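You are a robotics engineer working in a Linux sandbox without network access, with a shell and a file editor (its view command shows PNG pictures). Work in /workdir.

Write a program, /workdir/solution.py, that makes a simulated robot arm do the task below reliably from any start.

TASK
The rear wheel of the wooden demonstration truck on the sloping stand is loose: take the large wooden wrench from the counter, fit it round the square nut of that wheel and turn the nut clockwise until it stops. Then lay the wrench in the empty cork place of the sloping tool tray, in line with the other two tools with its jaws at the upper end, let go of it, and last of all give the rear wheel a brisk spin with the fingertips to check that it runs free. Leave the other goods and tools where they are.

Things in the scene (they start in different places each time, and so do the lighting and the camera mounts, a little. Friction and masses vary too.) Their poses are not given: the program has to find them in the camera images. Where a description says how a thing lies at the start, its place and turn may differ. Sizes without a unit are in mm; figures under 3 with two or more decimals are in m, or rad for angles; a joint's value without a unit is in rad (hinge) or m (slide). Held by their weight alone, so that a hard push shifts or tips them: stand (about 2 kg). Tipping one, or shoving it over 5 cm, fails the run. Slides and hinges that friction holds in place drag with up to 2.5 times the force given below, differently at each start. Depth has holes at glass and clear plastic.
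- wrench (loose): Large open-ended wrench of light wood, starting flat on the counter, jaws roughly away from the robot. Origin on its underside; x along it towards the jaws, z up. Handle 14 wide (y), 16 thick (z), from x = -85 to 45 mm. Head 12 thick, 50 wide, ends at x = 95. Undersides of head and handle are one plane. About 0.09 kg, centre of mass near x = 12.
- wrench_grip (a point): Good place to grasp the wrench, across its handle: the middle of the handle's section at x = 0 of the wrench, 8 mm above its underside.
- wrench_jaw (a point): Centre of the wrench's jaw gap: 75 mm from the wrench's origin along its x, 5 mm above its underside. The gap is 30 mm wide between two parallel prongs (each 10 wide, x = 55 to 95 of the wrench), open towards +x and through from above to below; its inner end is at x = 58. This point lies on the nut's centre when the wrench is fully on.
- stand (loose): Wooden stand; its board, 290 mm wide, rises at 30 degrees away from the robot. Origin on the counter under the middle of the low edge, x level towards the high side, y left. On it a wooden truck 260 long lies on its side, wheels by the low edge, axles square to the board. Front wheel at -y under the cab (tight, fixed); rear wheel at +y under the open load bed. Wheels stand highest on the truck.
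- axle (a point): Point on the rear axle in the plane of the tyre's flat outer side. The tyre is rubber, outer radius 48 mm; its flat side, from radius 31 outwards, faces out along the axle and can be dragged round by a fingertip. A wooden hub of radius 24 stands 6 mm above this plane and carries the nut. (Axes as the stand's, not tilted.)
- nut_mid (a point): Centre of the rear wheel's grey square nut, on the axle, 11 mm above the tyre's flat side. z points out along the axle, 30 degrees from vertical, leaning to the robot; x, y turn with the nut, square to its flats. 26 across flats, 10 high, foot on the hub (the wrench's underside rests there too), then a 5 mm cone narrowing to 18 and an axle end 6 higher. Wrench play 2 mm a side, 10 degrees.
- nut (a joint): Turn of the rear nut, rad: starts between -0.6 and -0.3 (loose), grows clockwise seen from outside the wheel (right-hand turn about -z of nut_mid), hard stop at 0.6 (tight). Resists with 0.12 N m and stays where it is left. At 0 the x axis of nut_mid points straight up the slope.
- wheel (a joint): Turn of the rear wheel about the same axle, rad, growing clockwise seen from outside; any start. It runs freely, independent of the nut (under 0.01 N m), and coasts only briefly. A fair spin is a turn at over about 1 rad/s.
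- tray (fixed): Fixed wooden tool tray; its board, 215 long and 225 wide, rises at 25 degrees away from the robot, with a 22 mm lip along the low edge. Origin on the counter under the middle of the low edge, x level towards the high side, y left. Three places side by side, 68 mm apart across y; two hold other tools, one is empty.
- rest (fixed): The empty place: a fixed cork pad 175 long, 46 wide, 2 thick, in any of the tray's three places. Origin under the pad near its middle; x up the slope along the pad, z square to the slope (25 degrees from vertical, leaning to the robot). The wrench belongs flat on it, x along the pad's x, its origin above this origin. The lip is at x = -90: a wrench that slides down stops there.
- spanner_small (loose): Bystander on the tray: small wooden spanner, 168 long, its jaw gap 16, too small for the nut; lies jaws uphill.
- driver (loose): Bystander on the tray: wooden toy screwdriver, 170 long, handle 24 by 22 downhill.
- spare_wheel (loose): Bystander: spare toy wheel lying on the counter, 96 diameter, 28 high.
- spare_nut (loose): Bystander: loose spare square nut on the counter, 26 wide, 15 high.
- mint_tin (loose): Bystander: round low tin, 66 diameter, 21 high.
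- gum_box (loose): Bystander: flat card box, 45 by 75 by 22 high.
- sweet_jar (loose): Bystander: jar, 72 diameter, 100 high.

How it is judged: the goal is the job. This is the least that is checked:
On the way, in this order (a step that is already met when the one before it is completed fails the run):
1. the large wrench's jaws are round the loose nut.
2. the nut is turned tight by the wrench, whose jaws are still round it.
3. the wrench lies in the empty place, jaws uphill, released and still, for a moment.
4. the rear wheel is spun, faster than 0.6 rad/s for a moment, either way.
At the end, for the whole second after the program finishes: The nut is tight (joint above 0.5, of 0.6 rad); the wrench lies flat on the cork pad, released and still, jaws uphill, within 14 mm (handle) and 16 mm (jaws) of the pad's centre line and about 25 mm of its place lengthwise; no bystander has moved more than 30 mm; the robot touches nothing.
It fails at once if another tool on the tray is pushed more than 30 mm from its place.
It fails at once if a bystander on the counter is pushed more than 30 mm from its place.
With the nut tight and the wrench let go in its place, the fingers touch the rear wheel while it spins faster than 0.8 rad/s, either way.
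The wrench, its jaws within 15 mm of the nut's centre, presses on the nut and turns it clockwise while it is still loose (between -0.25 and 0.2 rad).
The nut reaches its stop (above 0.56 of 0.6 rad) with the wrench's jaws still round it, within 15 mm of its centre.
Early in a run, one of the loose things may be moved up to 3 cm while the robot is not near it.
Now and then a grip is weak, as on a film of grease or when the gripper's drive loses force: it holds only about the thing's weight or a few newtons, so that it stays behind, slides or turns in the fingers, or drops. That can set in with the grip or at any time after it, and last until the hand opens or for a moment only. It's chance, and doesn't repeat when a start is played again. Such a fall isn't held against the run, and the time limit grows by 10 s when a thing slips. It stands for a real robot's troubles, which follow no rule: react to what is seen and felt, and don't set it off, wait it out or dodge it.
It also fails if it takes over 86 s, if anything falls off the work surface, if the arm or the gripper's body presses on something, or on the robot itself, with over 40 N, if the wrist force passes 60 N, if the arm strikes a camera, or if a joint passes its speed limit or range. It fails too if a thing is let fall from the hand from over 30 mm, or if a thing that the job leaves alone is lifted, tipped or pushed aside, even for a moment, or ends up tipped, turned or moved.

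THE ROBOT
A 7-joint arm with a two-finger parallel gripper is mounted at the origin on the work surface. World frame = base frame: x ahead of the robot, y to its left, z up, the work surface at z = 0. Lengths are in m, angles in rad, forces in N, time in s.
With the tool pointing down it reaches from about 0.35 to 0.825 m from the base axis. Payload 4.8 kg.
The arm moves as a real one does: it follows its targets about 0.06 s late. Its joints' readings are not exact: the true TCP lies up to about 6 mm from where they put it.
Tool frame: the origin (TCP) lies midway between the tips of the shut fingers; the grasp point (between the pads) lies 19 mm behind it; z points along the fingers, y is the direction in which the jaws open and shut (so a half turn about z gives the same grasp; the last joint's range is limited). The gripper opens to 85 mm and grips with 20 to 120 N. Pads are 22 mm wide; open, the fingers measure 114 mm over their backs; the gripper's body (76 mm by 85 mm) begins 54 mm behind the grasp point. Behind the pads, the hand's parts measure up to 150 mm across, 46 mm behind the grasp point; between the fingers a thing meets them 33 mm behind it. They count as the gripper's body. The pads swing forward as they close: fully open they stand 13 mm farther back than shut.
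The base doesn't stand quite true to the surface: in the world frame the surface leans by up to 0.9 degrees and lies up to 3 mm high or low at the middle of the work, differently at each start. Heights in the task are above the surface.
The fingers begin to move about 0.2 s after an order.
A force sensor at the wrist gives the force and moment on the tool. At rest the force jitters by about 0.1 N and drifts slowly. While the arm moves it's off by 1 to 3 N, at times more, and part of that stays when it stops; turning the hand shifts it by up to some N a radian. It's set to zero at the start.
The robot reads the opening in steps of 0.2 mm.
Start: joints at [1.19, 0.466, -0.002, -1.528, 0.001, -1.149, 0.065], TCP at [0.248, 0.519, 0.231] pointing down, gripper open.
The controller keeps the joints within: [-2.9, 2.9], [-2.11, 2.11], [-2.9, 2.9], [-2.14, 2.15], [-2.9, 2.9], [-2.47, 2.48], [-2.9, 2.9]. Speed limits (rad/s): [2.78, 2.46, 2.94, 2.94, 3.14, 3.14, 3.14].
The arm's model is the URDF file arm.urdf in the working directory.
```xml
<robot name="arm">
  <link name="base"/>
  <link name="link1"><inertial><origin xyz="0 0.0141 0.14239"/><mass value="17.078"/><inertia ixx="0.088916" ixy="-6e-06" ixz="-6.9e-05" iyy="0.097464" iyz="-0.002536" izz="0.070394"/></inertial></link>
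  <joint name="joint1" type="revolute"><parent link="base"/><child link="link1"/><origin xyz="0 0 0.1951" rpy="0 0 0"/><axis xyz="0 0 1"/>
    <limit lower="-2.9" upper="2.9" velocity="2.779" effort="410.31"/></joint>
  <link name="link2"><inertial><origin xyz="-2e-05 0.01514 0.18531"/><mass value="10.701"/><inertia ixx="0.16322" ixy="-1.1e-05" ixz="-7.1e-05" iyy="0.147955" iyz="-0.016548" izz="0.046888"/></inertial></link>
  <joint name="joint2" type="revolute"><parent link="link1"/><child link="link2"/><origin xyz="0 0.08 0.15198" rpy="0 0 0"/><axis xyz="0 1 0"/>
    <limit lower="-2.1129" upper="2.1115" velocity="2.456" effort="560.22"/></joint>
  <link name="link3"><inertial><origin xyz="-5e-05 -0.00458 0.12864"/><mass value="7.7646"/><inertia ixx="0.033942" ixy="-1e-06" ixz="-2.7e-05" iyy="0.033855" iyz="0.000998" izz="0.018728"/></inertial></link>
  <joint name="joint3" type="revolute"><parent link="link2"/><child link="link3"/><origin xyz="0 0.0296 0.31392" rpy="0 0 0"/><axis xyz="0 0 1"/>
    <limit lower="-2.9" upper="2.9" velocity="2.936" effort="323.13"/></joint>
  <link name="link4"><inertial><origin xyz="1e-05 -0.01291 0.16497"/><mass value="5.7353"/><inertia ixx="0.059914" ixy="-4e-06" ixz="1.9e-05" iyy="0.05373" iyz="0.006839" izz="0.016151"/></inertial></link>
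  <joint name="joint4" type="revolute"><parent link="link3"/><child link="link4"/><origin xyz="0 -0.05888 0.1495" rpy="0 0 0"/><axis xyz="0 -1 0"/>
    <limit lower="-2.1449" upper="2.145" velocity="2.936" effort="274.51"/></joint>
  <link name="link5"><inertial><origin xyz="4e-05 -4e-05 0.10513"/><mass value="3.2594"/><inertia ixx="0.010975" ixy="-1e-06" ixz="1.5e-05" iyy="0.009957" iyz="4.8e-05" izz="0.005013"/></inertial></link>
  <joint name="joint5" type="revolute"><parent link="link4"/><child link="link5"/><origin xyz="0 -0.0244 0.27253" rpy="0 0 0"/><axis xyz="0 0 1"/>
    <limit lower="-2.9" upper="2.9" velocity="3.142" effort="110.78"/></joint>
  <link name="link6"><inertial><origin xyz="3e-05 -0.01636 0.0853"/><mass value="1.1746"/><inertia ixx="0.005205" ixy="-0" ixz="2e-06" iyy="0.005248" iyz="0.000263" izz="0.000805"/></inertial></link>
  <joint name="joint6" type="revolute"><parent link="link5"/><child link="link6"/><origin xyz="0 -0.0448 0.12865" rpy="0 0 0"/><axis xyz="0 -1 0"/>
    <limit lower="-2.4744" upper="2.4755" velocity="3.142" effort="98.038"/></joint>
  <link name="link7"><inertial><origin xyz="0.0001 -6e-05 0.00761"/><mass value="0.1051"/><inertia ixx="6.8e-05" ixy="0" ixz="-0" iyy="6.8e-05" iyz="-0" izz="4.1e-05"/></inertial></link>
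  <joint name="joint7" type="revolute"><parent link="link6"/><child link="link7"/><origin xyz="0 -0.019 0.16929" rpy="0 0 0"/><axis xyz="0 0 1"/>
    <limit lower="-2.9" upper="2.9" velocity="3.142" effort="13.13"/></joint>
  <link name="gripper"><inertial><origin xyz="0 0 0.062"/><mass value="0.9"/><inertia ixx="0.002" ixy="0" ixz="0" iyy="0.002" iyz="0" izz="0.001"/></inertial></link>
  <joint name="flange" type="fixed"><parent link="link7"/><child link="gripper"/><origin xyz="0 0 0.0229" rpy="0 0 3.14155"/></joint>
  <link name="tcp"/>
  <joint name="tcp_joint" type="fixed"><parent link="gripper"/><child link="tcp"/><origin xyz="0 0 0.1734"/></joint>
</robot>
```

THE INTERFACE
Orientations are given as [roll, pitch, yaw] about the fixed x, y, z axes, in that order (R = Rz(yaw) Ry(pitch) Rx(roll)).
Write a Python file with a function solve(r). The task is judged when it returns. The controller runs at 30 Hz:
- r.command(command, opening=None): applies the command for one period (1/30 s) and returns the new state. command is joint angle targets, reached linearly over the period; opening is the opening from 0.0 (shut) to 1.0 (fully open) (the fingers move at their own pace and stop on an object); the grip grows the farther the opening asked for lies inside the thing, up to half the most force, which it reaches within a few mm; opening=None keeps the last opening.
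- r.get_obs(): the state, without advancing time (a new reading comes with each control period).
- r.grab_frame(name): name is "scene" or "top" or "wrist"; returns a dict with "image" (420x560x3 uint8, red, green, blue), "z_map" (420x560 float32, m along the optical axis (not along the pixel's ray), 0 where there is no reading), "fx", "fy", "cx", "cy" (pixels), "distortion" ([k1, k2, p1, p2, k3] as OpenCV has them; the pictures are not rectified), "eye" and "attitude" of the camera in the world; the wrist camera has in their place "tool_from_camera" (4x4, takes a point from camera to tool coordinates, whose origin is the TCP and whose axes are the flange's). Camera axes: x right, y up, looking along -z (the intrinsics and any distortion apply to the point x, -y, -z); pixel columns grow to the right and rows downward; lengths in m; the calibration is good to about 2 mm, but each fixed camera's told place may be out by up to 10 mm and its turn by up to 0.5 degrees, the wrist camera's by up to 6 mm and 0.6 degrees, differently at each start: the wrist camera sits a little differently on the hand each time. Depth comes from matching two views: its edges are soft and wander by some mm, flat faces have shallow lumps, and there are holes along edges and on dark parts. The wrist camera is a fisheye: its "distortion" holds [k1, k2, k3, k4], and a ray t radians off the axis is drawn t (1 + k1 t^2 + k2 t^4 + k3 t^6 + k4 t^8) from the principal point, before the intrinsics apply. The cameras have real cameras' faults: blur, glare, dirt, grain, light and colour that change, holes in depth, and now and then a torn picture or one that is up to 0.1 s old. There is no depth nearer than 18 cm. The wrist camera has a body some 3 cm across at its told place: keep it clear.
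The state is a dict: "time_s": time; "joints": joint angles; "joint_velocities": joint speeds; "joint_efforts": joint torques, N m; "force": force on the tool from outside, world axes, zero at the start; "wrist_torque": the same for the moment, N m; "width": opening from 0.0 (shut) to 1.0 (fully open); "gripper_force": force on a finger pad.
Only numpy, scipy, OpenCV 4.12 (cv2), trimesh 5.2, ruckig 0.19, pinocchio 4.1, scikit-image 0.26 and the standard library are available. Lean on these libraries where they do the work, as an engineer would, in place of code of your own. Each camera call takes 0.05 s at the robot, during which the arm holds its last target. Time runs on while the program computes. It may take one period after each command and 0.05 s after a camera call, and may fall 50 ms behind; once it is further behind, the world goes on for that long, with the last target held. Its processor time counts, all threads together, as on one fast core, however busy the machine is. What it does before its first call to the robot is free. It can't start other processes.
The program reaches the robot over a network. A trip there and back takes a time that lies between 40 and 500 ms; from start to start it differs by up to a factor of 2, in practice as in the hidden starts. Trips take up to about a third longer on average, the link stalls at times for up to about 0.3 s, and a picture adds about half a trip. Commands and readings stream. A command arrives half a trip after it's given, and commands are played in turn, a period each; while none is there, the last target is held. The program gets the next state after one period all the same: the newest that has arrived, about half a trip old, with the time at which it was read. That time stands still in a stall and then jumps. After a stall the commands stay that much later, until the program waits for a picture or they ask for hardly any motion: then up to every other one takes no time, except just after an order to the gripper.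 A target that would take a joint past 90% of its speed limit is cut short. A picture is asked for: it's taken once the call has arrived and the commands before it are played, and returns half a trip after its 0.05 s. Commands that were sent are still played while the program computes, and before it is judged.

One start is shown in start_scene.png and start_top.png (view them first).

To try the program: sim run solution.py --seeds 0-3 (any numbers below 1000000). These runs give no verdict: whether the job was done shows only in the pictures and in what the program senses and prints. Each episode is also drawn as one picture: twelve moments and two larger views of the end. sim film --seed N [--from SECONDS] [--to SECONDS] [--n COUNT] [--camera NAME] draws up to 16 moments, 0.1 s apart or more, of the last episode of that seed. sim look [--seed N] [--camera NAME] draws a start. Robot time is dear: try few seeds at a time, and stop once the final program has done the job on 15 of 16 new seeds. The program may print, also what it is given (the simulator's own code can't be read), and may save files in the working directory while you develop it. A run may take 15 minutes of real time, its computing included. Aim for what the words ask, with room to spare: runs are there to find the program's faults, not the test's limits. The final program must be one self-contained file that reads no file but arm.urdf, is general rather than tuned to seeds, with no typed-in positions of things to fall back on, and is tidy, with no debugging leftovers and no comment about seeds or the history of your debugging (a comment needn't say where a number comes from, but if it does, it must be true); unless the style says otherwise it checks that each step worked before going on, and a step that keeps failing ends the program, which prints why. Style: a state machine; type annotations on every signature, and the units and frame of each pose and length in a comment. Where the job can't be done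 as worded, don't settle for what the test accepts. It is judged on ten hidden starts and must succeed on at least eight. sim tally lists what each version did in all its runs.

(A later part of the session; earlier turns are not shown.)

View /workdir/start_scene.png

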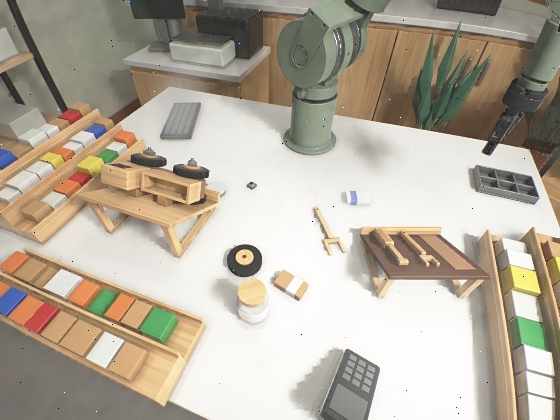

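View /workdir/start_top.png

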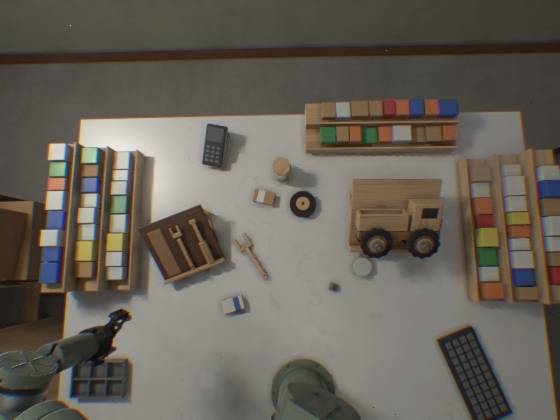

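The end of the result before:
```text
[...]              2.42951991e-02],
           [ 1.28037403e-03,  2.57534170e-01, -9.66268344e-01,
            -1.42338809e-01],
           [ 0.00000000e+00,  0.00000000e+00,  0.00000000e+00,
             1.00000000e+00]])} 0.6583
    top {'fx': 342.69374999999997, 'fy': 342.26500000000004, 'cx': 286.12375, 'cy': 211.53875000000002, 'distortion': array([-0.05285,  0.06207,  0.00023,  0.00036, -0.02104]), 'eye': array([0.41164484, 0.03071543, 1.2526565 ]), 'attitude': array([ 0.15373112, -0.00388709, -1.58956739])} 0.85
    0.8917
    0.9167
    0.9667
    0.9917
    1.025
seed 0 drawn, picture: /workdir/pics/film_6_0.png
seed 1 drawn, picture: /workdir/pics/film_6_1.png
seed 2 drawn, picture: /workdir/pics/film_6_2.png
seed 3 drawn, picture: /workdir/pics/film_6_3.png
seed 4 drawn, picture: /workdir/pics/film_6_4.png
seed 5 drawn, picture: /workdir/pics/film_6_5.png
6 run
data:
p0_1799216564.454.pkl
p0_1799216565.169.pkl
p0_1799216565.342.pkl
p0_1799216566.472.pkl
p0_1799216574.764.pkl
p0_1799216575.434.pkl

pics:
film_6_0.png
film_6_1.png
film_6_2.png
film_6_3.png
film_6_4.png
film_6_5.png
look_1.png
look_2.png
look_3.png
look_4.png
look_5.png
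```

```bash
cd /workdir; cat > dev/v0.py <<'E'
import pickle,glob,numpy as np,cv2
from scipy.spatial.transform import Rotation as Ro
def cloud(f):
    u,v=np.meshgrid(np.arange(560.),np.arange(420.))
    K=np.array([[f['fx'],0,f['cx']],[0,f['fy'],f['cy']],[0,0,1]])
    n=cv2.undistortPoints(np.stack([u,v],-1).reshape(-1,1,2),K,f['distortion']).reshape(420,560,2)
    z=f['z_map']
    P=np.stack([n[...,0]*z,-n[...,1]*z,-z],-1)
    return P@Ro.from_euler('xyz',f['attitude']).as_matrix().T+f['eye']
rows=[]
for p in sorted(glob.glob('data/p0*'))[:3]:
    D=pickle.load(open(p,'rb'))
    row=[]
    for n in ['top','scene']:
        f=D[n][0];P=cloud(f)
        h=cv2.applyColorMap(np.clip((P[...,2]+.02)/.2*255,0,255).astype('u1'),cv2.COLORMAP_TURBO);h[f['z_map']==0]=0
        row.append(h)
    f=D['wrist'][0]
    h=cv2.applyColorMap(np.clip(f['z_map']/.7*255,0,255).astype('u1'),cv2.COLORMAP_TURBO);h[f['z_map']==0]=0
    row.append(h)
    rows.append(np.hstack(row))
cv2.imwrite('m.png',np.vstack(rows))
D=pickle.load(open(sorted(glob.glob('data/p0*'))[0],'rb'))
cv2.imwrite('m2.png',np.vstack([cv2.resize(D['top'][0]['image'][140:330,120:460,::-1],None,fx=4,fy=4,interpolation=cv2.INTER_CUBIC),cv2.resize(D['wrist'][0]['image'][200:390,60:400,::-1],None,fx=4,fy=4,interpolation=cv2.INTER_CUBIC)]))
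E
python3 dev/v0.py
```

View /workdir/m.png

View /workdir/m2.png

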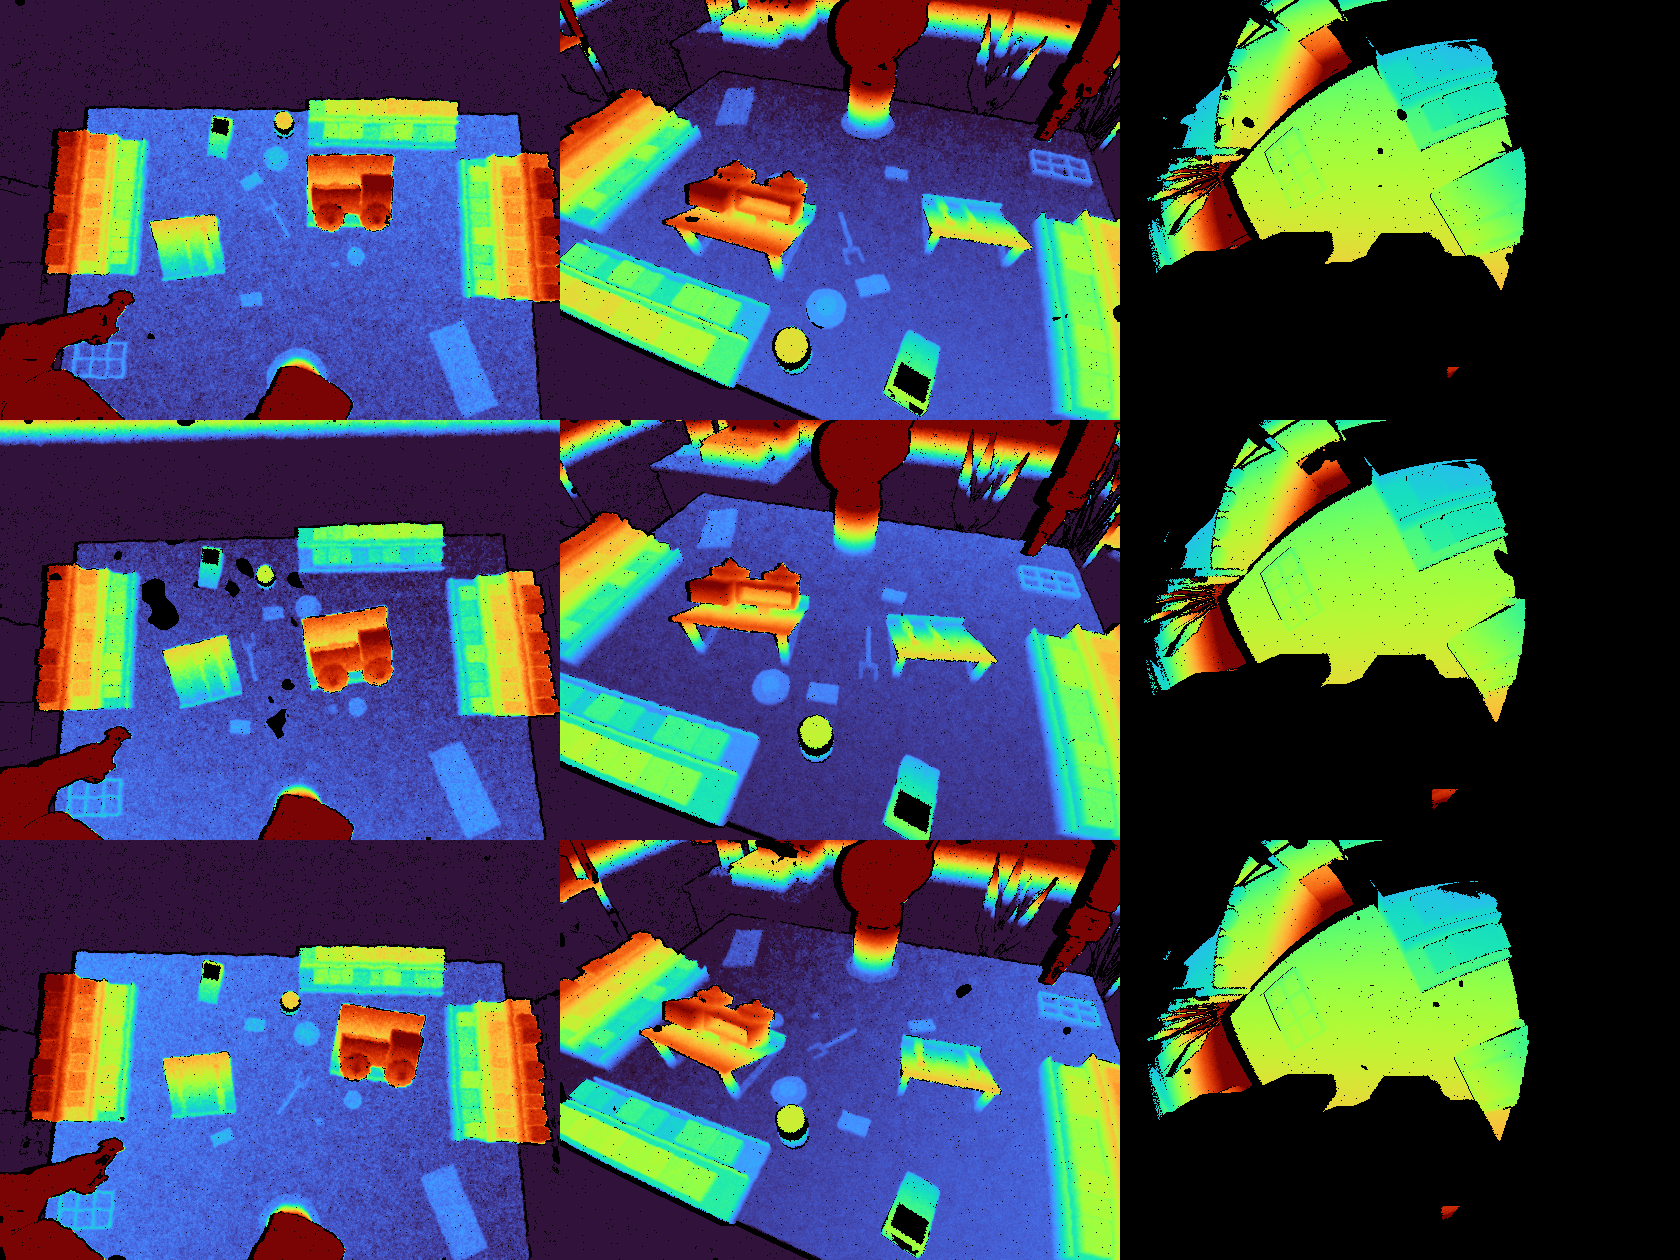

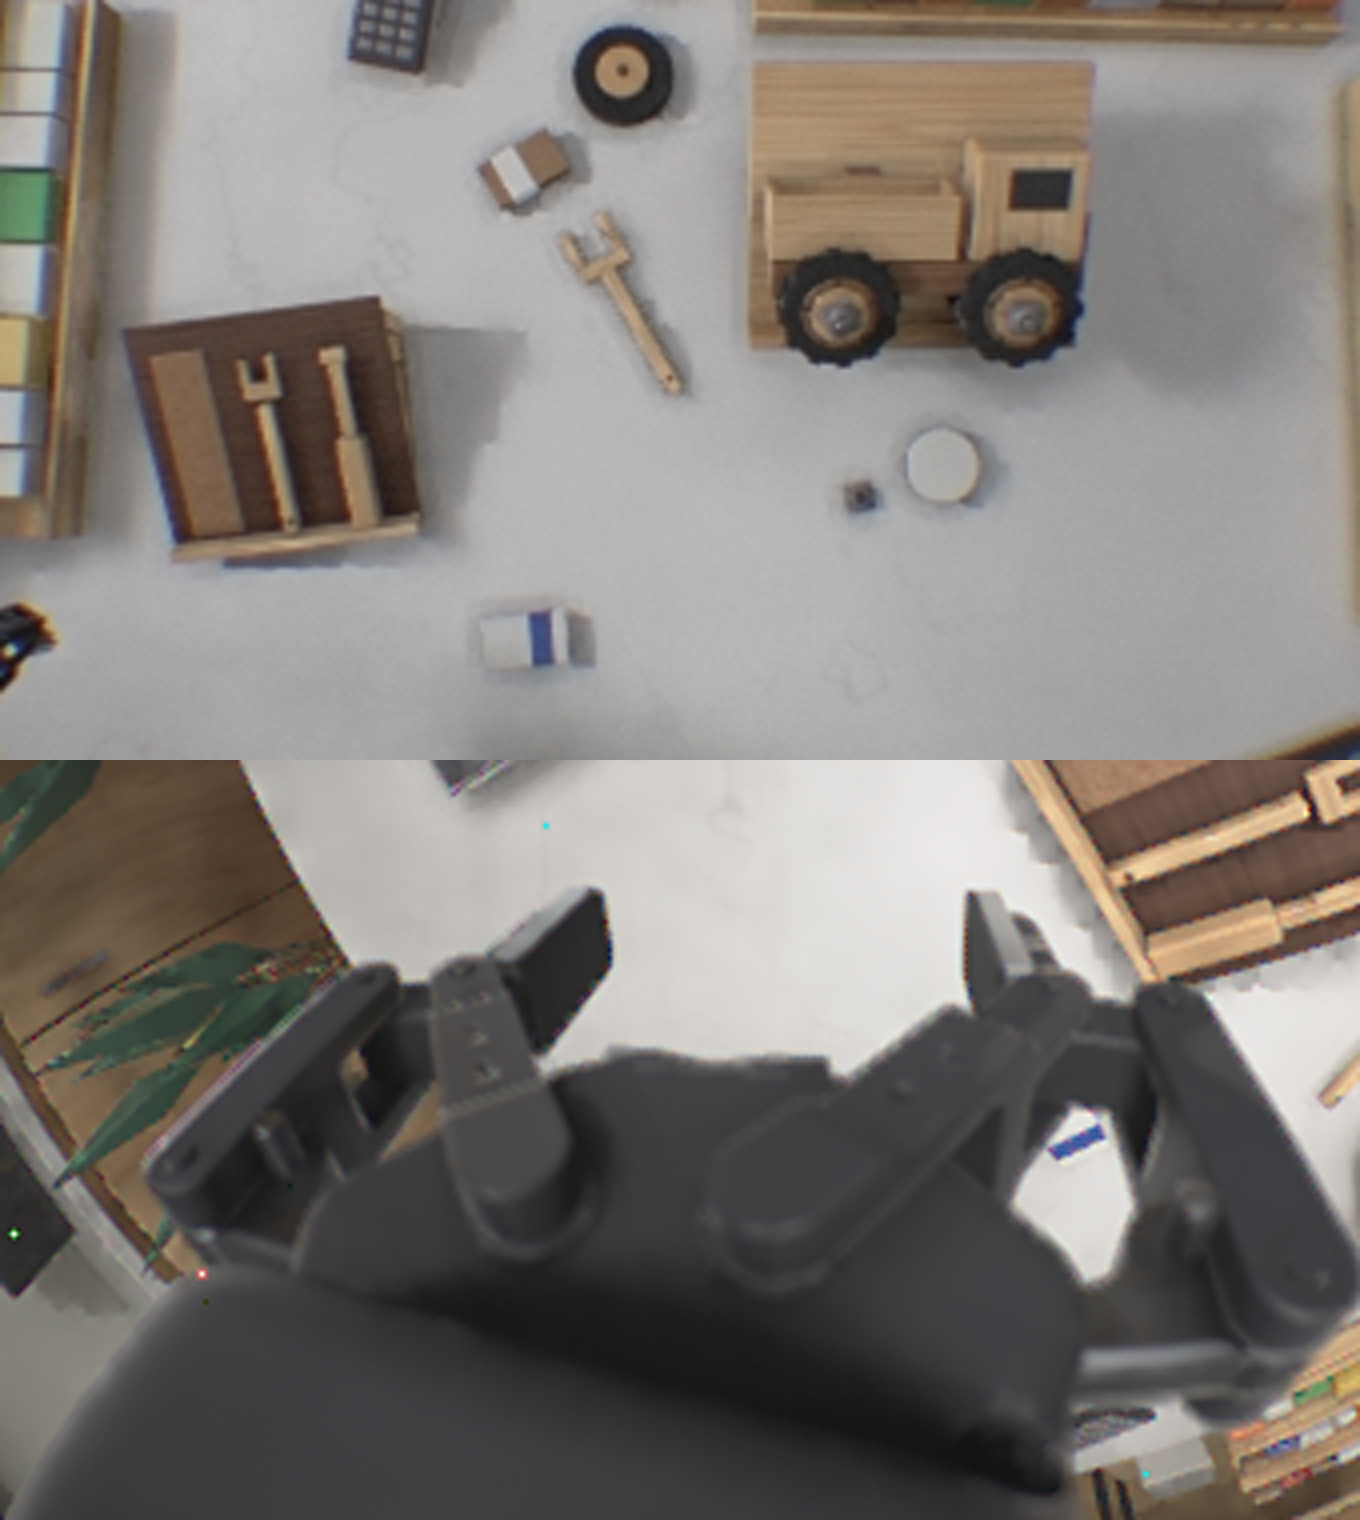

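```bash
cd /workdir; cat > dev/v1.py <<'E'
import pickle,glob,numpy as np,cv2
from scipy.spatial.transform import Rotation as Ro
exec(open('dev/v0.py').read().split('rows=[]')[0])
ims=[]
for p in sorted(glob.glob('data/p0*')):
    D=pickle.load(open(p,'rb'))
    f=D['top'][0];P=cloud(f);ok=f['z_map']>0
    s=0.002
    i=((0.9-P[...,0])/s).astype(int);j=((0.55-P[...,1])/s).astype(int)
    ok&=(i>=0)&(i<330)&(j>=0)&(j<550)
    im=np.zeros((330,550,3),'u1')
    o=np.argsort(P[...,2][ok])
    for di in(0,1):
      for dj in(0,1):
        im[np.clip(i[ok][o]+di,0,329),np.clip(j[ok][o]+dj,0,549)]=f['image'][ok][o][:,::-1]
    for x in np.arange(.3,.9,.1): cv2.line(im,(0,int((.9-x)/s)),(550,int((.9-x)/s)),(0,0,255));cv2.putText(im,f'{x:.1f}',(0,int((.9-x)/s)),0,.4,(255,0,0))
    for y in np.arange(-.5,.55,.1): cv2.line(im,(int((.55-y)/s),0),(int((.55-y)/s),330),(0,0,255));cv2.putText(im,f'{y:.1f}',(int((.55-y)/s),325),0,.4,(255,0,0))
    ims.append(im)
    m=ok&(abs(P[...,1]+.2)<.2)&(P[...,0]>.4)&(P[...,0]<.75);print(np.percentile(P[...,2][m],[90,99,99.9]))
cv2.imwrite('m.png',np.vstack([np.hstack(ims[:3]),np.hstack(ims[3:])]))
import pinocchio as pin
m=pin.buildModelFromUrdf('arm.urdf');d=m.createData();pin.framesForwardKinematics(m,d,D['obs']['joints']);print(d.oMf[m.getFrameId('tcp')])
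E
python3 dev/v1.py
```

View /workdir/m.png

```text
[0.17136527 0.19497559 0.20095671]
[0.16292329 0.18256487 0.18725472]
[0.16694633 0.18853577 0.19591346]
[0.16607767 0.18583841 0.19403557]
[0.14991222 0.1686146  0.17393596]
[0.1604197  0.18176026 0.18626994]
  R =
    0.431917     0.901913 -0.000689058
    0.901912    -0.431918  -0.00140731
 -0.00156688 -1.36309e-05    -0.999999
  p = 0.248154 0.518136 0.230585
```

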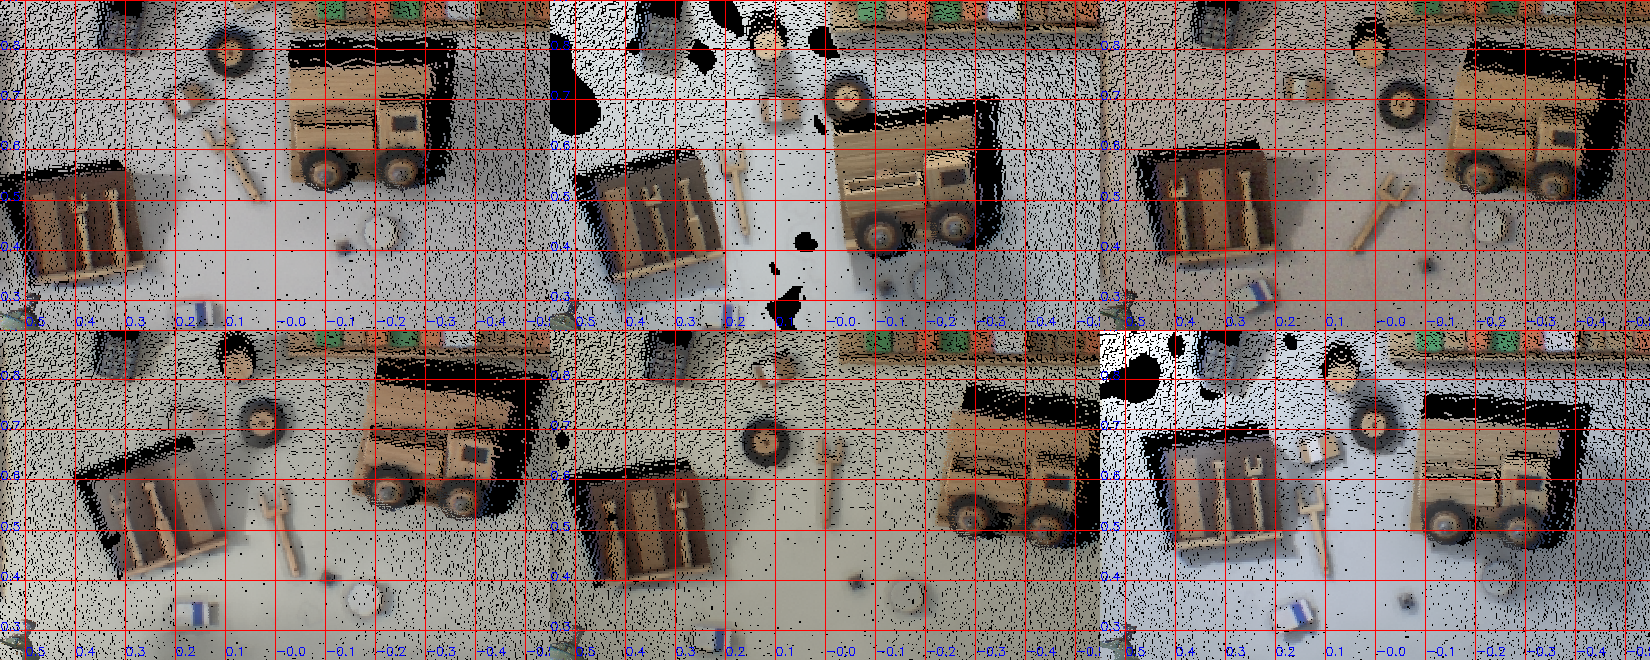

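```bash
cd /workdir; cat > dev/reach.py <<'E'
import numpy as np, pinocchio as pin
from scipy.spatial.transform import Rotation as Ro
m=pin.buildModelFromUrdf('arm.urdf');d=m.createData();F=m.getFrameId('tcp')
def T(R=np.eye(3),p=(0,0,0)):
    M=np.eye(4);M[:3,:3]=R;M[:3,3]=p;return M
R=lambda a,x:T(Ro.from_euler(a,x).as_matrix())
def ik(M,q3):
    q=np.array([np.arctan2(M[1,3],M[0,3])-q3*.7,.3,q3,-1.7,0,-1.1,0.]);idx=[0,1,3,4,5,6]
    for i in range(200):
        pin.framesForwardKinematics(m,d,q);C=d.oMf[F]
        e=np.r_[M[:3,3]-C.translation,pin.log3(M[:3,:3]@C.rotation.T)]
        if abs(e).max()<1e-6:return q
        J=pin.computeFrameJacobian(m,d,q,F,pin.LOCAL_WORLD_ALIGNED)[:,idx]
        dq=J.T@np.linalg.solve(J@J.T+1e-4*np.eye(6),e);q[idx]+=dq*min(1,.3/abs(dq).max())
    return q*np.nan
np.set_printoptions(precision=2,suppress=True,linewidth=150)
for pos,yaw in[((.42,-.09,.175),.2),((.42,-.09,.175),-.1),((.5,-.14,.175),0)]:
 for beta in(0,10,20,30):
  for q3 in(0,-.5,-1,-1.4):
    Q=[]
    for a in(-.6,0,.8):
        W=T(p=pos)@R('z',yaw)@R('y',-np.pi/6)@R('z',-a)@T(p=(-.065,0,0))
        Q.append(ik(W@R('y',np.radians(beta))@R('x',np.pi),q3))
    Q=np.array(Q);print(pos,yaw,beta,q3,Q[:,3],Q[:,5],Q[1])
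E
python3 dev/reach.py
```

```text
(0.42, -0.09, 0.175) 0.2 0 0 [-2.35 -2.43 -2.46] [-0.5  -0.45 -0.35] [-0.59  0.06  0.   -2.43  0.96 -0.45 -1.64]
(0.42, -0.09, 0.175) 0.2 0 -0.5 [-2.23 -2.31 -2.35] [-0.6  -0.53 -0.39] [-0.13  0.21 -0.5  -2.31  1.11 -0.53 -1.75]
(0.42, -0.09, 0.175) 0.2 0 -1 [-2.14 -2.22 -2.25] [-0.89 -0.81 -0.63] [ 0.24  0.52 -1.   -2.22  1.42 -0.81 -1.97]
(0.42, -0.09, 0.175) 0.2 0 -1.4 [-2.44 -2.53 -2.56] [-0.61 -0.54 -0.51] [ 1.58 -0.63 -1.4  -2.53 -1.37 -0.54  1.01]
(0.42, -0.09, 0.175) 0.2 10 0 [-2.38 -2.37 -2.34] [-0.33 -0.44 -0.56] [-0.36  0.07  0.   -2.37  0.44 -0.44 -0.94]
(0.42, -0.09, 0.175) 0.2 10 -0.5 [-2.24 -2.23 -2.21] [-0.4  -0.5  -0.62] [ 0.09  0.22 -0.5  -2.23  0.65 -0.5  -1.12]
(0.42, -0.09, 0.175) 0.2 10 -1 [-2.11 -2.12 -2.11] [-0.64 -0.74 -0.86] [ 0.42  0.53 -1.   -2.12  1.11 -0.74 -1.52]
(0.42, -0.09, 0.175) 0.2 10 -1.4 [-2.4  -2.39 -2.39] [-0.8  -0.71 -0.57] [ 1.74 -0.57 -1.4  -2.39 -0.99 -0.71  0.8 ]
(0.42, -0.09, 0.175) 0.2 20 0 [-2.41 -2.28 -2.2 ] [-0.37 -0.58 -0.76] [-0.25  0.13  0.   -2.28  0.14 -0.58 -0.55]
(0.42, -0.09, 0.175) 0.2 20 -0.5 [-2.25 -2.14 -2.07] [-0.38 -0.62 -0.85] [ 0.2   0.29 -0.5  -2.14  0.38 -0.62 -0.77]
(0.42, -0.09, 0.175) 0.2 20 -1 [-2.08 -2.01 -1.97] [-0.56 -0.82 -1.1 ] [ 0.5   0.62 -1.   -2.01  0.89 -0.82 -1.21]
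(0.42, -0.09, 0.175) 0.2 20 -1.4 [-2.02 -2.25 -1.93] [-1.   -1.02 -1.55] [ 1.9  -0.67 -1.4  -2.25 -0.87 -1.02  0.76]
(0.42, -0.09, 0.175) 0.2 30 0 [-2.35 -2.16 -2.06] [-0.54 -0.76 -0.96] [-0.17  0.22  0.   -2.16 -0.   -0.76 -0.37]
(0.42, -0.09, 0.175) 0.2 30 -0.5 [-2.21 -2.02 -1.92] [-0.51 -0.79 -1.07] [ 0.25  0.39 -0.5  -2.02  0.26 -0.79 -0.61]
(0.42, -0.09, 0.175) 0.2 30 -1 [-2.02 -1.89 -1.82] [-0.6  -0.96 -1.32] [ 0.52  0.73 -1.   -1.89  0.76 -0.96 -1.03]
(0.42, -0.09, 0.175) 0.2 30 -1.4 [-2.23 -1.83 -1.79] [-1.41 -1.31 -1.71] [ 0.54  1.15 -1.4  -1.83  1.2  -1.31 -1.4 ]
(0.42, -0.09, 0.175) -0.1 0 0 [-2.47 -2.55   nan] [-0.22 -0.1    nan] [-0.21 -0.01  0.   -2.55  0.61 -0.1  -0.71]
(0.42, -0.09, 0.175) -0.1 0 -0.5 [-2.35 -2.41   nan] [-0.28 -0.16   nan] [ 0.25  0.13 -0.5  -2.41  0.92 -0.16 -1.01]
(0.42, -0.09, 0.175) -0.1 0 -1 [-2.25 -2.3  -2.28] [-0.54 -0.43 -0.3 ] [ 0.58  0.41 -1.   -2.3   1.45 -0.43 -1.5 ]
(0.42, -0.09, 0.175) -0.1 0 -1.4 [-2.55 -2.61 -2.25] [-0.67 -0.69 -0.88] [ 1.82 -0.51 -1.4  -2.61 -1.53 -0.69  1.71]
(0.42, -0.09, 0.175) -0.1 10 0 [-2.54 -2.48 -2.42] [-0.2  -0.29 -0.34] [-0.14  0.02  0.   -2.48  0.05 -0.29 -0.09]
(0.42, -0.09, 0.175) -0.1 10 -0.5 [-2.39 -2.33 -2.28] [-0.22 -0.32 -0.39] [ 0.35  0.18 -0.5  -2.33  0.31 -0.32 -0.31]
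(0.42, -0.09, 0.175) -0.1 10 -1 [-2.19 -2.18 -2.16] [-0.43 -0.53 -0.62] [ 0.67  0.48 -1.   -2.18  1.   -0.53 -0.95]
(0.42, -0.09, 0.175) -0.1 10 -1.4 [-2.45 -2.13 -2.13] [-0.87 -1.04 -1.14] [ 0.68  0.97 -1.4  -2.13  1.49 -1.04 -1.38]
(0.42, -0.09, 0.175) -0.1 20 0 [-2.44 -2.33 -2.27] [-0.44 -0.53 -0.61] [-0.13  0.1   0.   -2.33  0.01 -0.53 -0.04]
(0.42, -0.09, 0.175) -0.1 20 -0.5 [-2.3  -2.19 -2.14] [-0.41 -0.56 -0.68] [ 0.33  0.27 -0.5  -2.19  0.26 -0.56 -0.26]
(0.42, -0.09, 0.175) -0.1 20 -1 [-2.11 -2.04 -2.04] [-0.52 -0.73 -0.93] [ 0.63  0.6  -1.   -2.04  0.83 -0.73 -0.76]
(0.42, -0.09, 0.175) -0.1 20 -1.4 [-2.03 -2.28 -2.  ] [-0.93 -1.03 -1.4 ] [ 1.99 -0.63 -1.4  -2.28 -0.89 -1.03  1.18]
(0.42, -0.09, 0.175) -0.1 30 0 [-2.31 -2.18 -2.13] [-0.66 -0.75 -0.83] [-0.13  0.21  0.   -2.18 -0.   -0.75 -0.03]
(0.42, -0.09, 0.175) -0.1 30 -0.5 [-2.16 -2.03 -2.  ] [-0.62 -0.79 -0.94] [ 0.29  0.38 -0.5  -2.03  0.26 -0.79 -0.26]
(0.42, -0.09, 0.175) -0.1 30 -1 [-1.99 -1.9  -1.9 ] [-0.69 -0.95 -1.2 ] [ 0.57  0.72 -1.   -1.9   0.75 -0.95 -0.69]
(0.42, -0.09, 0.175) -0.1 30 -1.4 [-1.91 -1.84 -1.87] [-1.02 -1.31 -1.63] [ 0.59  1.15 -1.4  -1.84  1.2  -1.31 -1.06]
(0.5, -0.14, 0.175) 0 0 0 [-2.22 -2.29 -2.31] [-0.35 -0.29 -0.2 ] [-0.44  0.18  0.   -2.29  0.85 -0.29 -1.22]
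(0.5, -0.14, 0.175) 0 0 -0.5 [-2.09 -2.16 -2.16] [-0.5  -0.43 -0.34] [-0.03  0.34 -0.5  -2.16  1.13 -0.43 -1.46]
(0.5, -0.14, 0.175) 0 0 -1 [-2.   -2.07 -2.07] [-0.83 -0.76 -0.65] [ 0.29  0.65 -1.   -2.07  1.48 -0.76 -1.68]
(0.5, -0.14, 0.175) 0 0 -1.4 [-2.3  -2.37 -2.05] [-0.96 -0.96 -1.16] [ 1.78 -0.9  -1.4  -2.37 -1.49 -0.96  1.21]
(0.5, -0.14, 0.175) 0 10 0 [-2.25 -2.22 -2.18] [-0.29 -0.4  -0.48] [-0.31  0.21  0.   -2.22  0.28 -0.4  -0.55]
(0.5, -0.14, 0.175) 0 10 -0.5 [-2.07 -2.06 -2.03] [-0.39 -0.5  -0.6 ] [ 0.09  0.38 -0.5  -2.06  0.65 -0.5  -0.89]
(0.5, -0.14, 0.175) 0 10 -1 [-1.94 -1.94 -1.93] [-0.68 -0.78 -0.89] [ 0.37  0.7  -1.   -1.94  1.16 -0.78 -1.28]
(0.5, -0.14, 0.175) 0 10 -1.4 [-2.22 -1.91 -1.9 ] [-1.18 -1.23 -1.35] [ 0.42  1.12 -1.4  -1.91  1.55 -1.23 -1.5 ]
(0.5, -0.14, 0.175) 0 20 0 [-2.21 -2.09 -2.03] [-0.44 -0.61 -0.73] [-0.26  0.28  0.   -2.09  0.08 -0.61 -0.32]
(0.5, -0.14, 0.175) 0 20 -0.5 [-2.03 -1.93 -1.89] [-0.46 -0.68 -0.86] [ 0.13  0.45 -0.5  -1.93  0.43 -0.68 -0.62]
(0.5, -0.14, 0.175) 0 20 -1 [-1.87 -1.8  -1.79] [-0.67 -0.91 -1.14] [ 0.39  0.78 -1.   -1.8   0.95 -0.91 -1.03]
(0.5, -0.14, 0.175) 0 20 -1.4 [-1.81 -1.76 -1.75] [-1.06 -1.29 -1.55] [ 0.42  1.17 -1.4  -1.76  1.37 -1.29 -1.3 ]
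(0.5, -0.14, 0.175) 0 30 0 [-2.11 -1.94 -1.87] [-0.65 -0.83 -0.96] [-0.22  0.37  0.   -1.94 -0.   -0.83 -0.22]
(0.5, -0.14, 0.175) 0 30 -0.5 [-1.94 -1.79 -1.73] [-0.62 -0.89 -1.1 ] [ 0.14  0.56 -0.5  -1.79  0.33 -0.89 -0.51]
(0.5, -0.14, 0.175) 0 30 -1 [-1.78 -1.66 -1.63] [-0.76 -1.08 -1.37] [ 0.37  0.88 -1.   -1.66  0.82 -1.08 -0.88]
(0.5, -0.14, 0.175) 0 30 -1.4 [-1.71 -1.61 -1.6 ] [-1.08 -1.4  -1.73] [ 0.4   1.23 -1.4  -1.61  1.24 -1.4  -1.15]
```

```bash
cd /workdir; cat > dev/v2.py <<'E'
import pickle,glob,numpy as np,cv2
def proj(f,P):
    M=np.linalg.inv(f['tool_from_camera']);C=(P@M[:3,:3].T+M[:3,3])*[1,-1,-1]
    r=np.hypot(C[:,0],C[:,1]);t=np.arctan2(r,C[:,2]);k=f['distortion'];td=t*(1+k[0]*t**2+k[1]*t**4)
    return np.c_[f['fx']*td*C[:,0]/r+f['cx'],f['fy']*td*C[:,1]/r+f['cy']]
ims=[];S=9
for p in sorted(glob.glob('data/p0*')):
    f=pickle.load(open(p,'rb'))['wrist'][0]
    im=cv2.resize(((f['image'][205:280,165:345,::-1]/255)**.6*255).astype('u1'),None,fx=S/2,fy=S/2,interpolation=cv2.INTER_CUBIC)
    for s in(-1,1):
        for y in(.0425,.05):
            P=np.array([[.011,s*y,-.05],[.011,s*y,-.013],[-.011,s*y,-.013],[-.011,s*y,-.05]])
            uv=(proj(f,P)-[165,205]+.5)*S/2-.5
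            cv2.polylines(im,[np.round(uv*16).astype('i4')],True,(0,0,255) if y<.045 else (0,255,0),1,cv2.LINE_AA,4)
    ims.append(im)
cv2.imwrite('m.png',np.vstack([np.hstack(ims[i:i+2]) for i in(0,2,4)]))
E
python3 dev/v2.py
```

View /workdir/m.png

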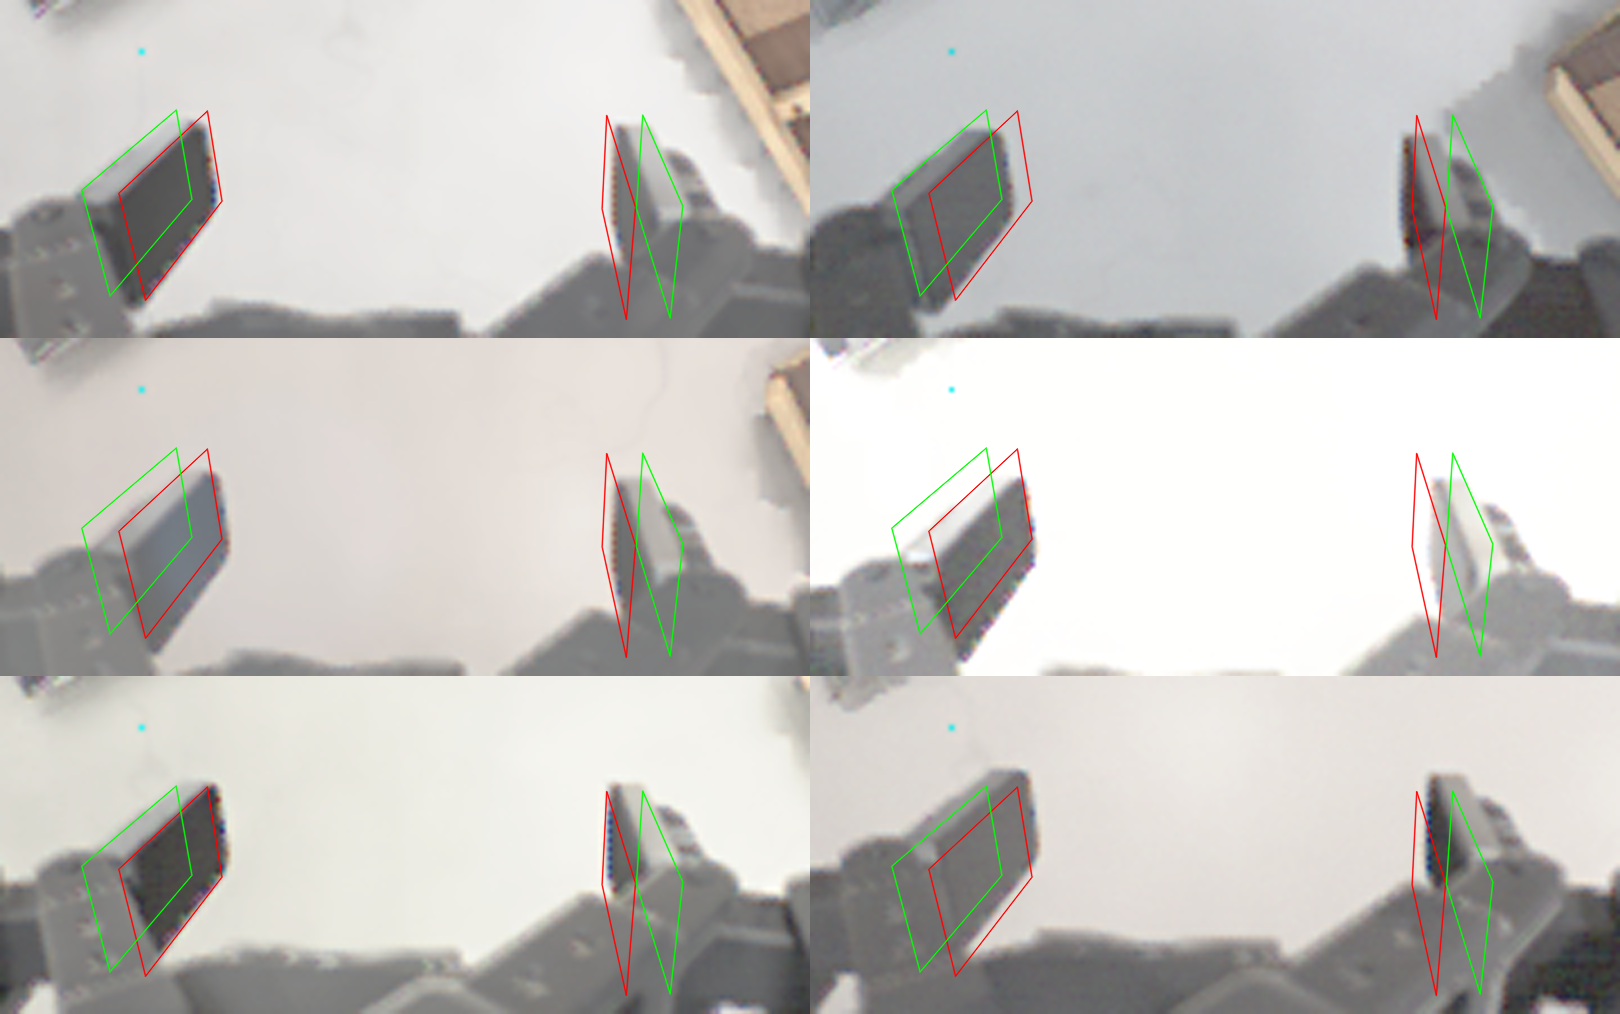

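```bash
cd /workdir; cat > dev/core.py <<'E'
from __future__ import annotations
import numpy as np, cv2, pinocchio as pin
from scipy.spatial.transform import Rotation
cv2.setNumThreads(1)
DT=1/30
def shift(x=0.,y=0.,z=0.):
    M=np.eye(4);M[:3,3]=x,y,z;return M
def turn(a,x):
    M=np.eye(4);M[:3,:3]=pin.utils.rotate(a,float(x));return M
def apply(M,P): return P@M[:3,:3].T+M[:3,3]
inv=np.linalg.inv
class View:
    rays={}
    def __init__(s,name,f,pose):
        s.name=name;s.image=f['image'];s.depth=f['z_map'];s.pose=pose@np.diag([1.,-1,-1,1])
        s.K=np.array([[f['fx'],0,f['cx']],[0,f['fy'],f['cy']],[0,0,1]]);s.D=np.asarray(f['distortion'],float);s.fish=name=='wrist'
        if name not in View.rays:
            uv=np.stack(np.meshgrid(np.arange(560.),np.arange(420.)),-1).reshape(-1,1,2)
            n=(cv2.fisheye.undistortPoints if s.fish else cv2.undistortPoints)(uv,s.K,s.D).reshape(420,560,2)
            View.rays[name]=np.dstack([n,np.ones((420,560))]).astype('f4')
    def project(s,P):
        C=apply(inv(s.pose),P);x,y,z=C[...,0],C[...,1],C[...,2];k=s.D
        if s.fish:
            r=np.hypot(x,y)+1e-12;t=np.arctan2(r,z);t2=t*t;g=t*(1+t2*(k[0]+t2*(k[1]+t2*(k[2]+t2*k[3]))))/r
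            a,b=x*g,y*g
        else:
            x,y=x/z,y/z;r2=x*x+y*y;g=1+r2*(k[0]+r2*(k[1]+r2*k[4]))
            a=x*g+2*k[2]*x*y+k[3]*(r2+2*x*x);b=y*g+k[2]*(r2+2*y*y)+2*k[3]*x*y
        return np.stack([a*s.K[0,0]+s.K[0,2],b*s.K[1,1]+s.K[1,2]],-1)
    def cloud(s):
        ok=s.depth>0
        return apply(s.pose,View.rays[s.name][ok]*s.depth[ok][:,None]),s.image[ok]
    def ortho(s,M,xs,ys):
        X,Y=np.meshgrid(xs,ys,indexing='ij')
        uv=s.project(apply(M,np.stack([X,Y,0*X],-1))).astype('f4')
        return cv2.remap(s.image,uv,None,cv2.INTER_LINEAR)
def fixed(name,f):
    M=np.eye(4);M[:3,:3]=Rotation.from_euler('xyz',f['attitude']).as_matrix();M[:3,3]=f['eye'];return View(name,f,M)
def fit_plane(P,tols,c=None):
    A=np.c_[P[:,:2],np.ones(len(P))]
    if c is None:c=np.array([0,0,np.median(P[:,2])])
    for t in tols:
        k=abs(A@c-P[:,2])<t;c=np.linalg.lstsq(A[k],P[k,2],rcond=None)[0]
    return c
def plane_frame(c):
    n=np.array([-c[0],-c[1],1]);n/=np.linalg.norm(n);x=np.array([1,0,c[0]]);x/=np.linalg.norm(x)
    M=np.eye(4);M[:3,:3]=np.c_[x,np.cross(n,x),n];M[2,3]=c[2];return M
CELL=.004;XS=np.arange(.2,.92,CELL);YS=np.arange(-.62,.62,CELL)
def survey(v):
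    P,C=v.cloud();k=(P[:,0]>XS[0])&(P[:,0]<XS[-1])&(P[:,1]>YS[0])&(P[:,1]<YS[-1])&(abs(P[:,2]-.1)<.14);P,C=P[k],C[k]
    table=plane_frame(fit_plane(P[::7],(.02,.01,.006)))
    P=apply(inv(table),P)
    i=np.clip(np.rint((P[:,0]-XS[0])/CELL).astype(int),0,len(XS)-1);j=np.clip(np.rint((P[:,1]-YS[0])/CELL).astype(int),0,len(YS)-1)
    o=np.argsort(P[:,2]);H=np.zeros((len(XS),len(YS)),'f4');I=np.zeros(H.shape+(3,),'u1')
    H[i[o],j[o]]=P[o,2];I[i[o],j[o]]=C[o]
    hole=H==0
    H[hole]=cv2.medianBlur(H,3)[hole];I[hole]=cv2.medianBlur(I,3)[hole]
    return table,cv2.medianBlur(H,3),I
def search(img,shape,half,yaws,cell,method=cv2.TM_CCOEFF_NORMED):
    g=np.arange(-round(half/cell),round(half/cell)+1)*cell;X,Y=np.meshgrid(g,g,indexing='ij');best=(-9,)
    for a in yaws:
        c,s=np.cos(a),np.sin(a)
        t=cv2.GaussianBlur(shape(c*X+s*Y,c*Y-s*X).astype('f4'),(0,0),.7)
        sc=cv2.filter2D(img,-1,t,borderType=cv2.BORDER_CONSTANT)
        _,v,_,(j,i)=cv2.minMaxLoc(sc)
        if v>best[0]:best=(v,i,j,a)
    return best
def balanced(inside,near):
    out=near&~inside
    return inside/inside.sum()-out/out.sum()
def wrench_mask(x,y,g=0.):
    return ((x>-.085-g)&(x<.045+g)&(abs(y)<.007+g))|((x>.045-g)&(x<.095+g)&(abs(y)<.025+g)&~((x>.058+g)&(abs(y)<.015-g)))
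def wrench_shape(x,y): return balanced(wrench_mask(x,y),wrench_mask(x,y,.012))
def wheels_shape(x,y):
    r=np.hypot(x/.866,np.minimum(abs(y),abs(y+.15)))
    return balanced((r>.032)&(r<.047),(r<.026)|((r>.032)&(r<.047))|((r>.054)&(r<.066)))
def warmth(im):
    f=im.astype('f4');return (f[...,0]-f[...,2])/(f[...,0]+f[...,2]+20)
def find_wrench(v,table,H):
    im=v.ortho(table@shift(z=.012),XS,YS);w=warmth(im);w-=np.median(w[abs(H)<.004])
    w=np.clip(w/.15,0,1)*(cv2.dilate(H,np.ones((3,3)))<.03)
    s,i,j,a=search(w.astype('f4'),wrench_shape,.112,np.radians(np.arange(-180,180,6)),CELL)
    return s,table@shift(XS[i],YS[j])@turn('z',a)
def find_wheel(table,H,I):
    g=I.max(2).astype('f4');hi=H>.12;g/=np.median(g[hi])
    d=(np.clip((.8-g)/.4,0,1)*hi).astype('f4')
    s,i,j,a=search(d,wheels_shape,.22,np.radians(np.arange(-36,37,3)),CELL)
    return s,table@shift(XS[i],YS[j],np.median(H[i-10:i+11,j-10:j+11]))@turn('z',a)@turn('y',-np.pi/6)
def find_tray(table,H):
    X,Y=np.meshgrid(XS,YS,indexing='ij');best=(0,)
    for a in np.radians(np.arange(-40,41,4)):
        d=H-np.tan(np.radians(25))*(X*np.cos(a)+Y*np.sin(a));k=(H>.02)&(H<.125)
        n,e=np.histogram(d[k],np.arange(-.6,.3,.004));n=np.convolve(n,np.ones(4),'same');b=n.argmax()
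        if n[b]>best[0]:best=(n[b],a,(abs(d-e[b])<.014)&k)
    n,lab,st,_=cv2.connectedComponentsWithStats(cv2.morphologyEx(best[2].astype('u1'),cv2.MORPH_OPEN,np.ones((3,3))))
    m=lab==1+st[1:,4].argmax()
    return best[0],best[1],m,np.c_[X[m],Y[m],H[m]]
E
cat > dev/v3.py <<'E'
import pickle,glob,sys,time;sys.path.insert(0,'dev')
from core import *
np.set_printoptions(precision=3,suppress=True,linewidth=150)
ims=[]
for p in sorted(glob.glob('data/p0*')):
    v=fixed('top',pickle.load(open(p,'rb'))['top'][0]);t=time.process_time()
    table,H,I=survey(v);t1=time.process_time()
    s,W=find_wrench(v,table,H);s2,A=find_wheel(table,H,I);n,a,m,P=find_tray(table,H)
    c=fit_plane(P,(1,.006,.004))
    print(round(s,2),W[:3,3],round(s2,2),(inv(table)@A)[:3,3],np.degrees(np.arctan2(A[1,0],A[0,0])).round(),n,m.sum(),np.degrees([a,np.arctan2(c[1],c[0]),np.arctan(np.hypot(*c[:2]))]),P.mean(0),t1-t,time.process_time()-t1)
    I=I.copy();I[m,2]=255;im=cv2.resize(I[...,::-1],None,fx=2,fy=2,interpolation=0)
    px=lambda p:(int((p[1]-YS[0])/CELL*2),int((p[0]-XS[0])/CELL*2))
    for M in(W,A):cv2.arrowedLine(im,px(M[:3,3]),px(apply(M,np.array([.075,0,0]))),(0,0,255))
    ims.append(im[::-1,::-1])
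cv2.imwrite('m.png',np.vstack([np.hstack(ims[:3]),np.hstack(ims[3:])]))
E
python3 dev/v3.py
```

View /workdir/m.png

```text
0.61 [0.568 0.076 0.002] 0.7 [ 0.56  -0.1    0.158] 3.0 2665.0 2443 [16.     9.881 24.259] [0.454 0.392 0.071] 0.3049246910000001 0.8853540469999999
0.57 [ 0.512  0.172 -0.006] 0.75 [ 0.428 -0.108  0.158] 9.0 2478.0 2581 [ 8.    14.26  24.515] [0.468 0.34  0.07 ] 0.21525884400000006 0.906924928
0.59 [0.46  0.004 0.003] 0.71 [ 0.552 -0.204  0.157] -6.0 2767.0 2531 [ 8.     7.659 24.648] [0.492 0.325 0.071] 0.21735397200000062 0.9102562129999994
0.52 [ 0.488 -0.02   0.004] 0.74 [ 0.584 -0.224  0.16 ] -9.0 2478.0 2494 [16.    18.499 24.506] [0.541 0.235 0.071] 0.2388090700000003 0.8744959059999999
0.51 [ 0.588 -0.008 -0.006] 0.69 [ 0.528 -0.292  0.161] -9.0 2826.0 2489 [ 4.     7.242 24.676] [0.511 0.349 0.071] 0.20675841100000003 0.8905977360000001
0.52 [ 0.492  0.116 -0.003] 0.75 [ 0.516 -0.136  0.158] -3.0 2614.0 2536 [-4.     5.409 24.063] [0.579 0.311 0.071] 0.23214377900000027 0.8557455299999992
```

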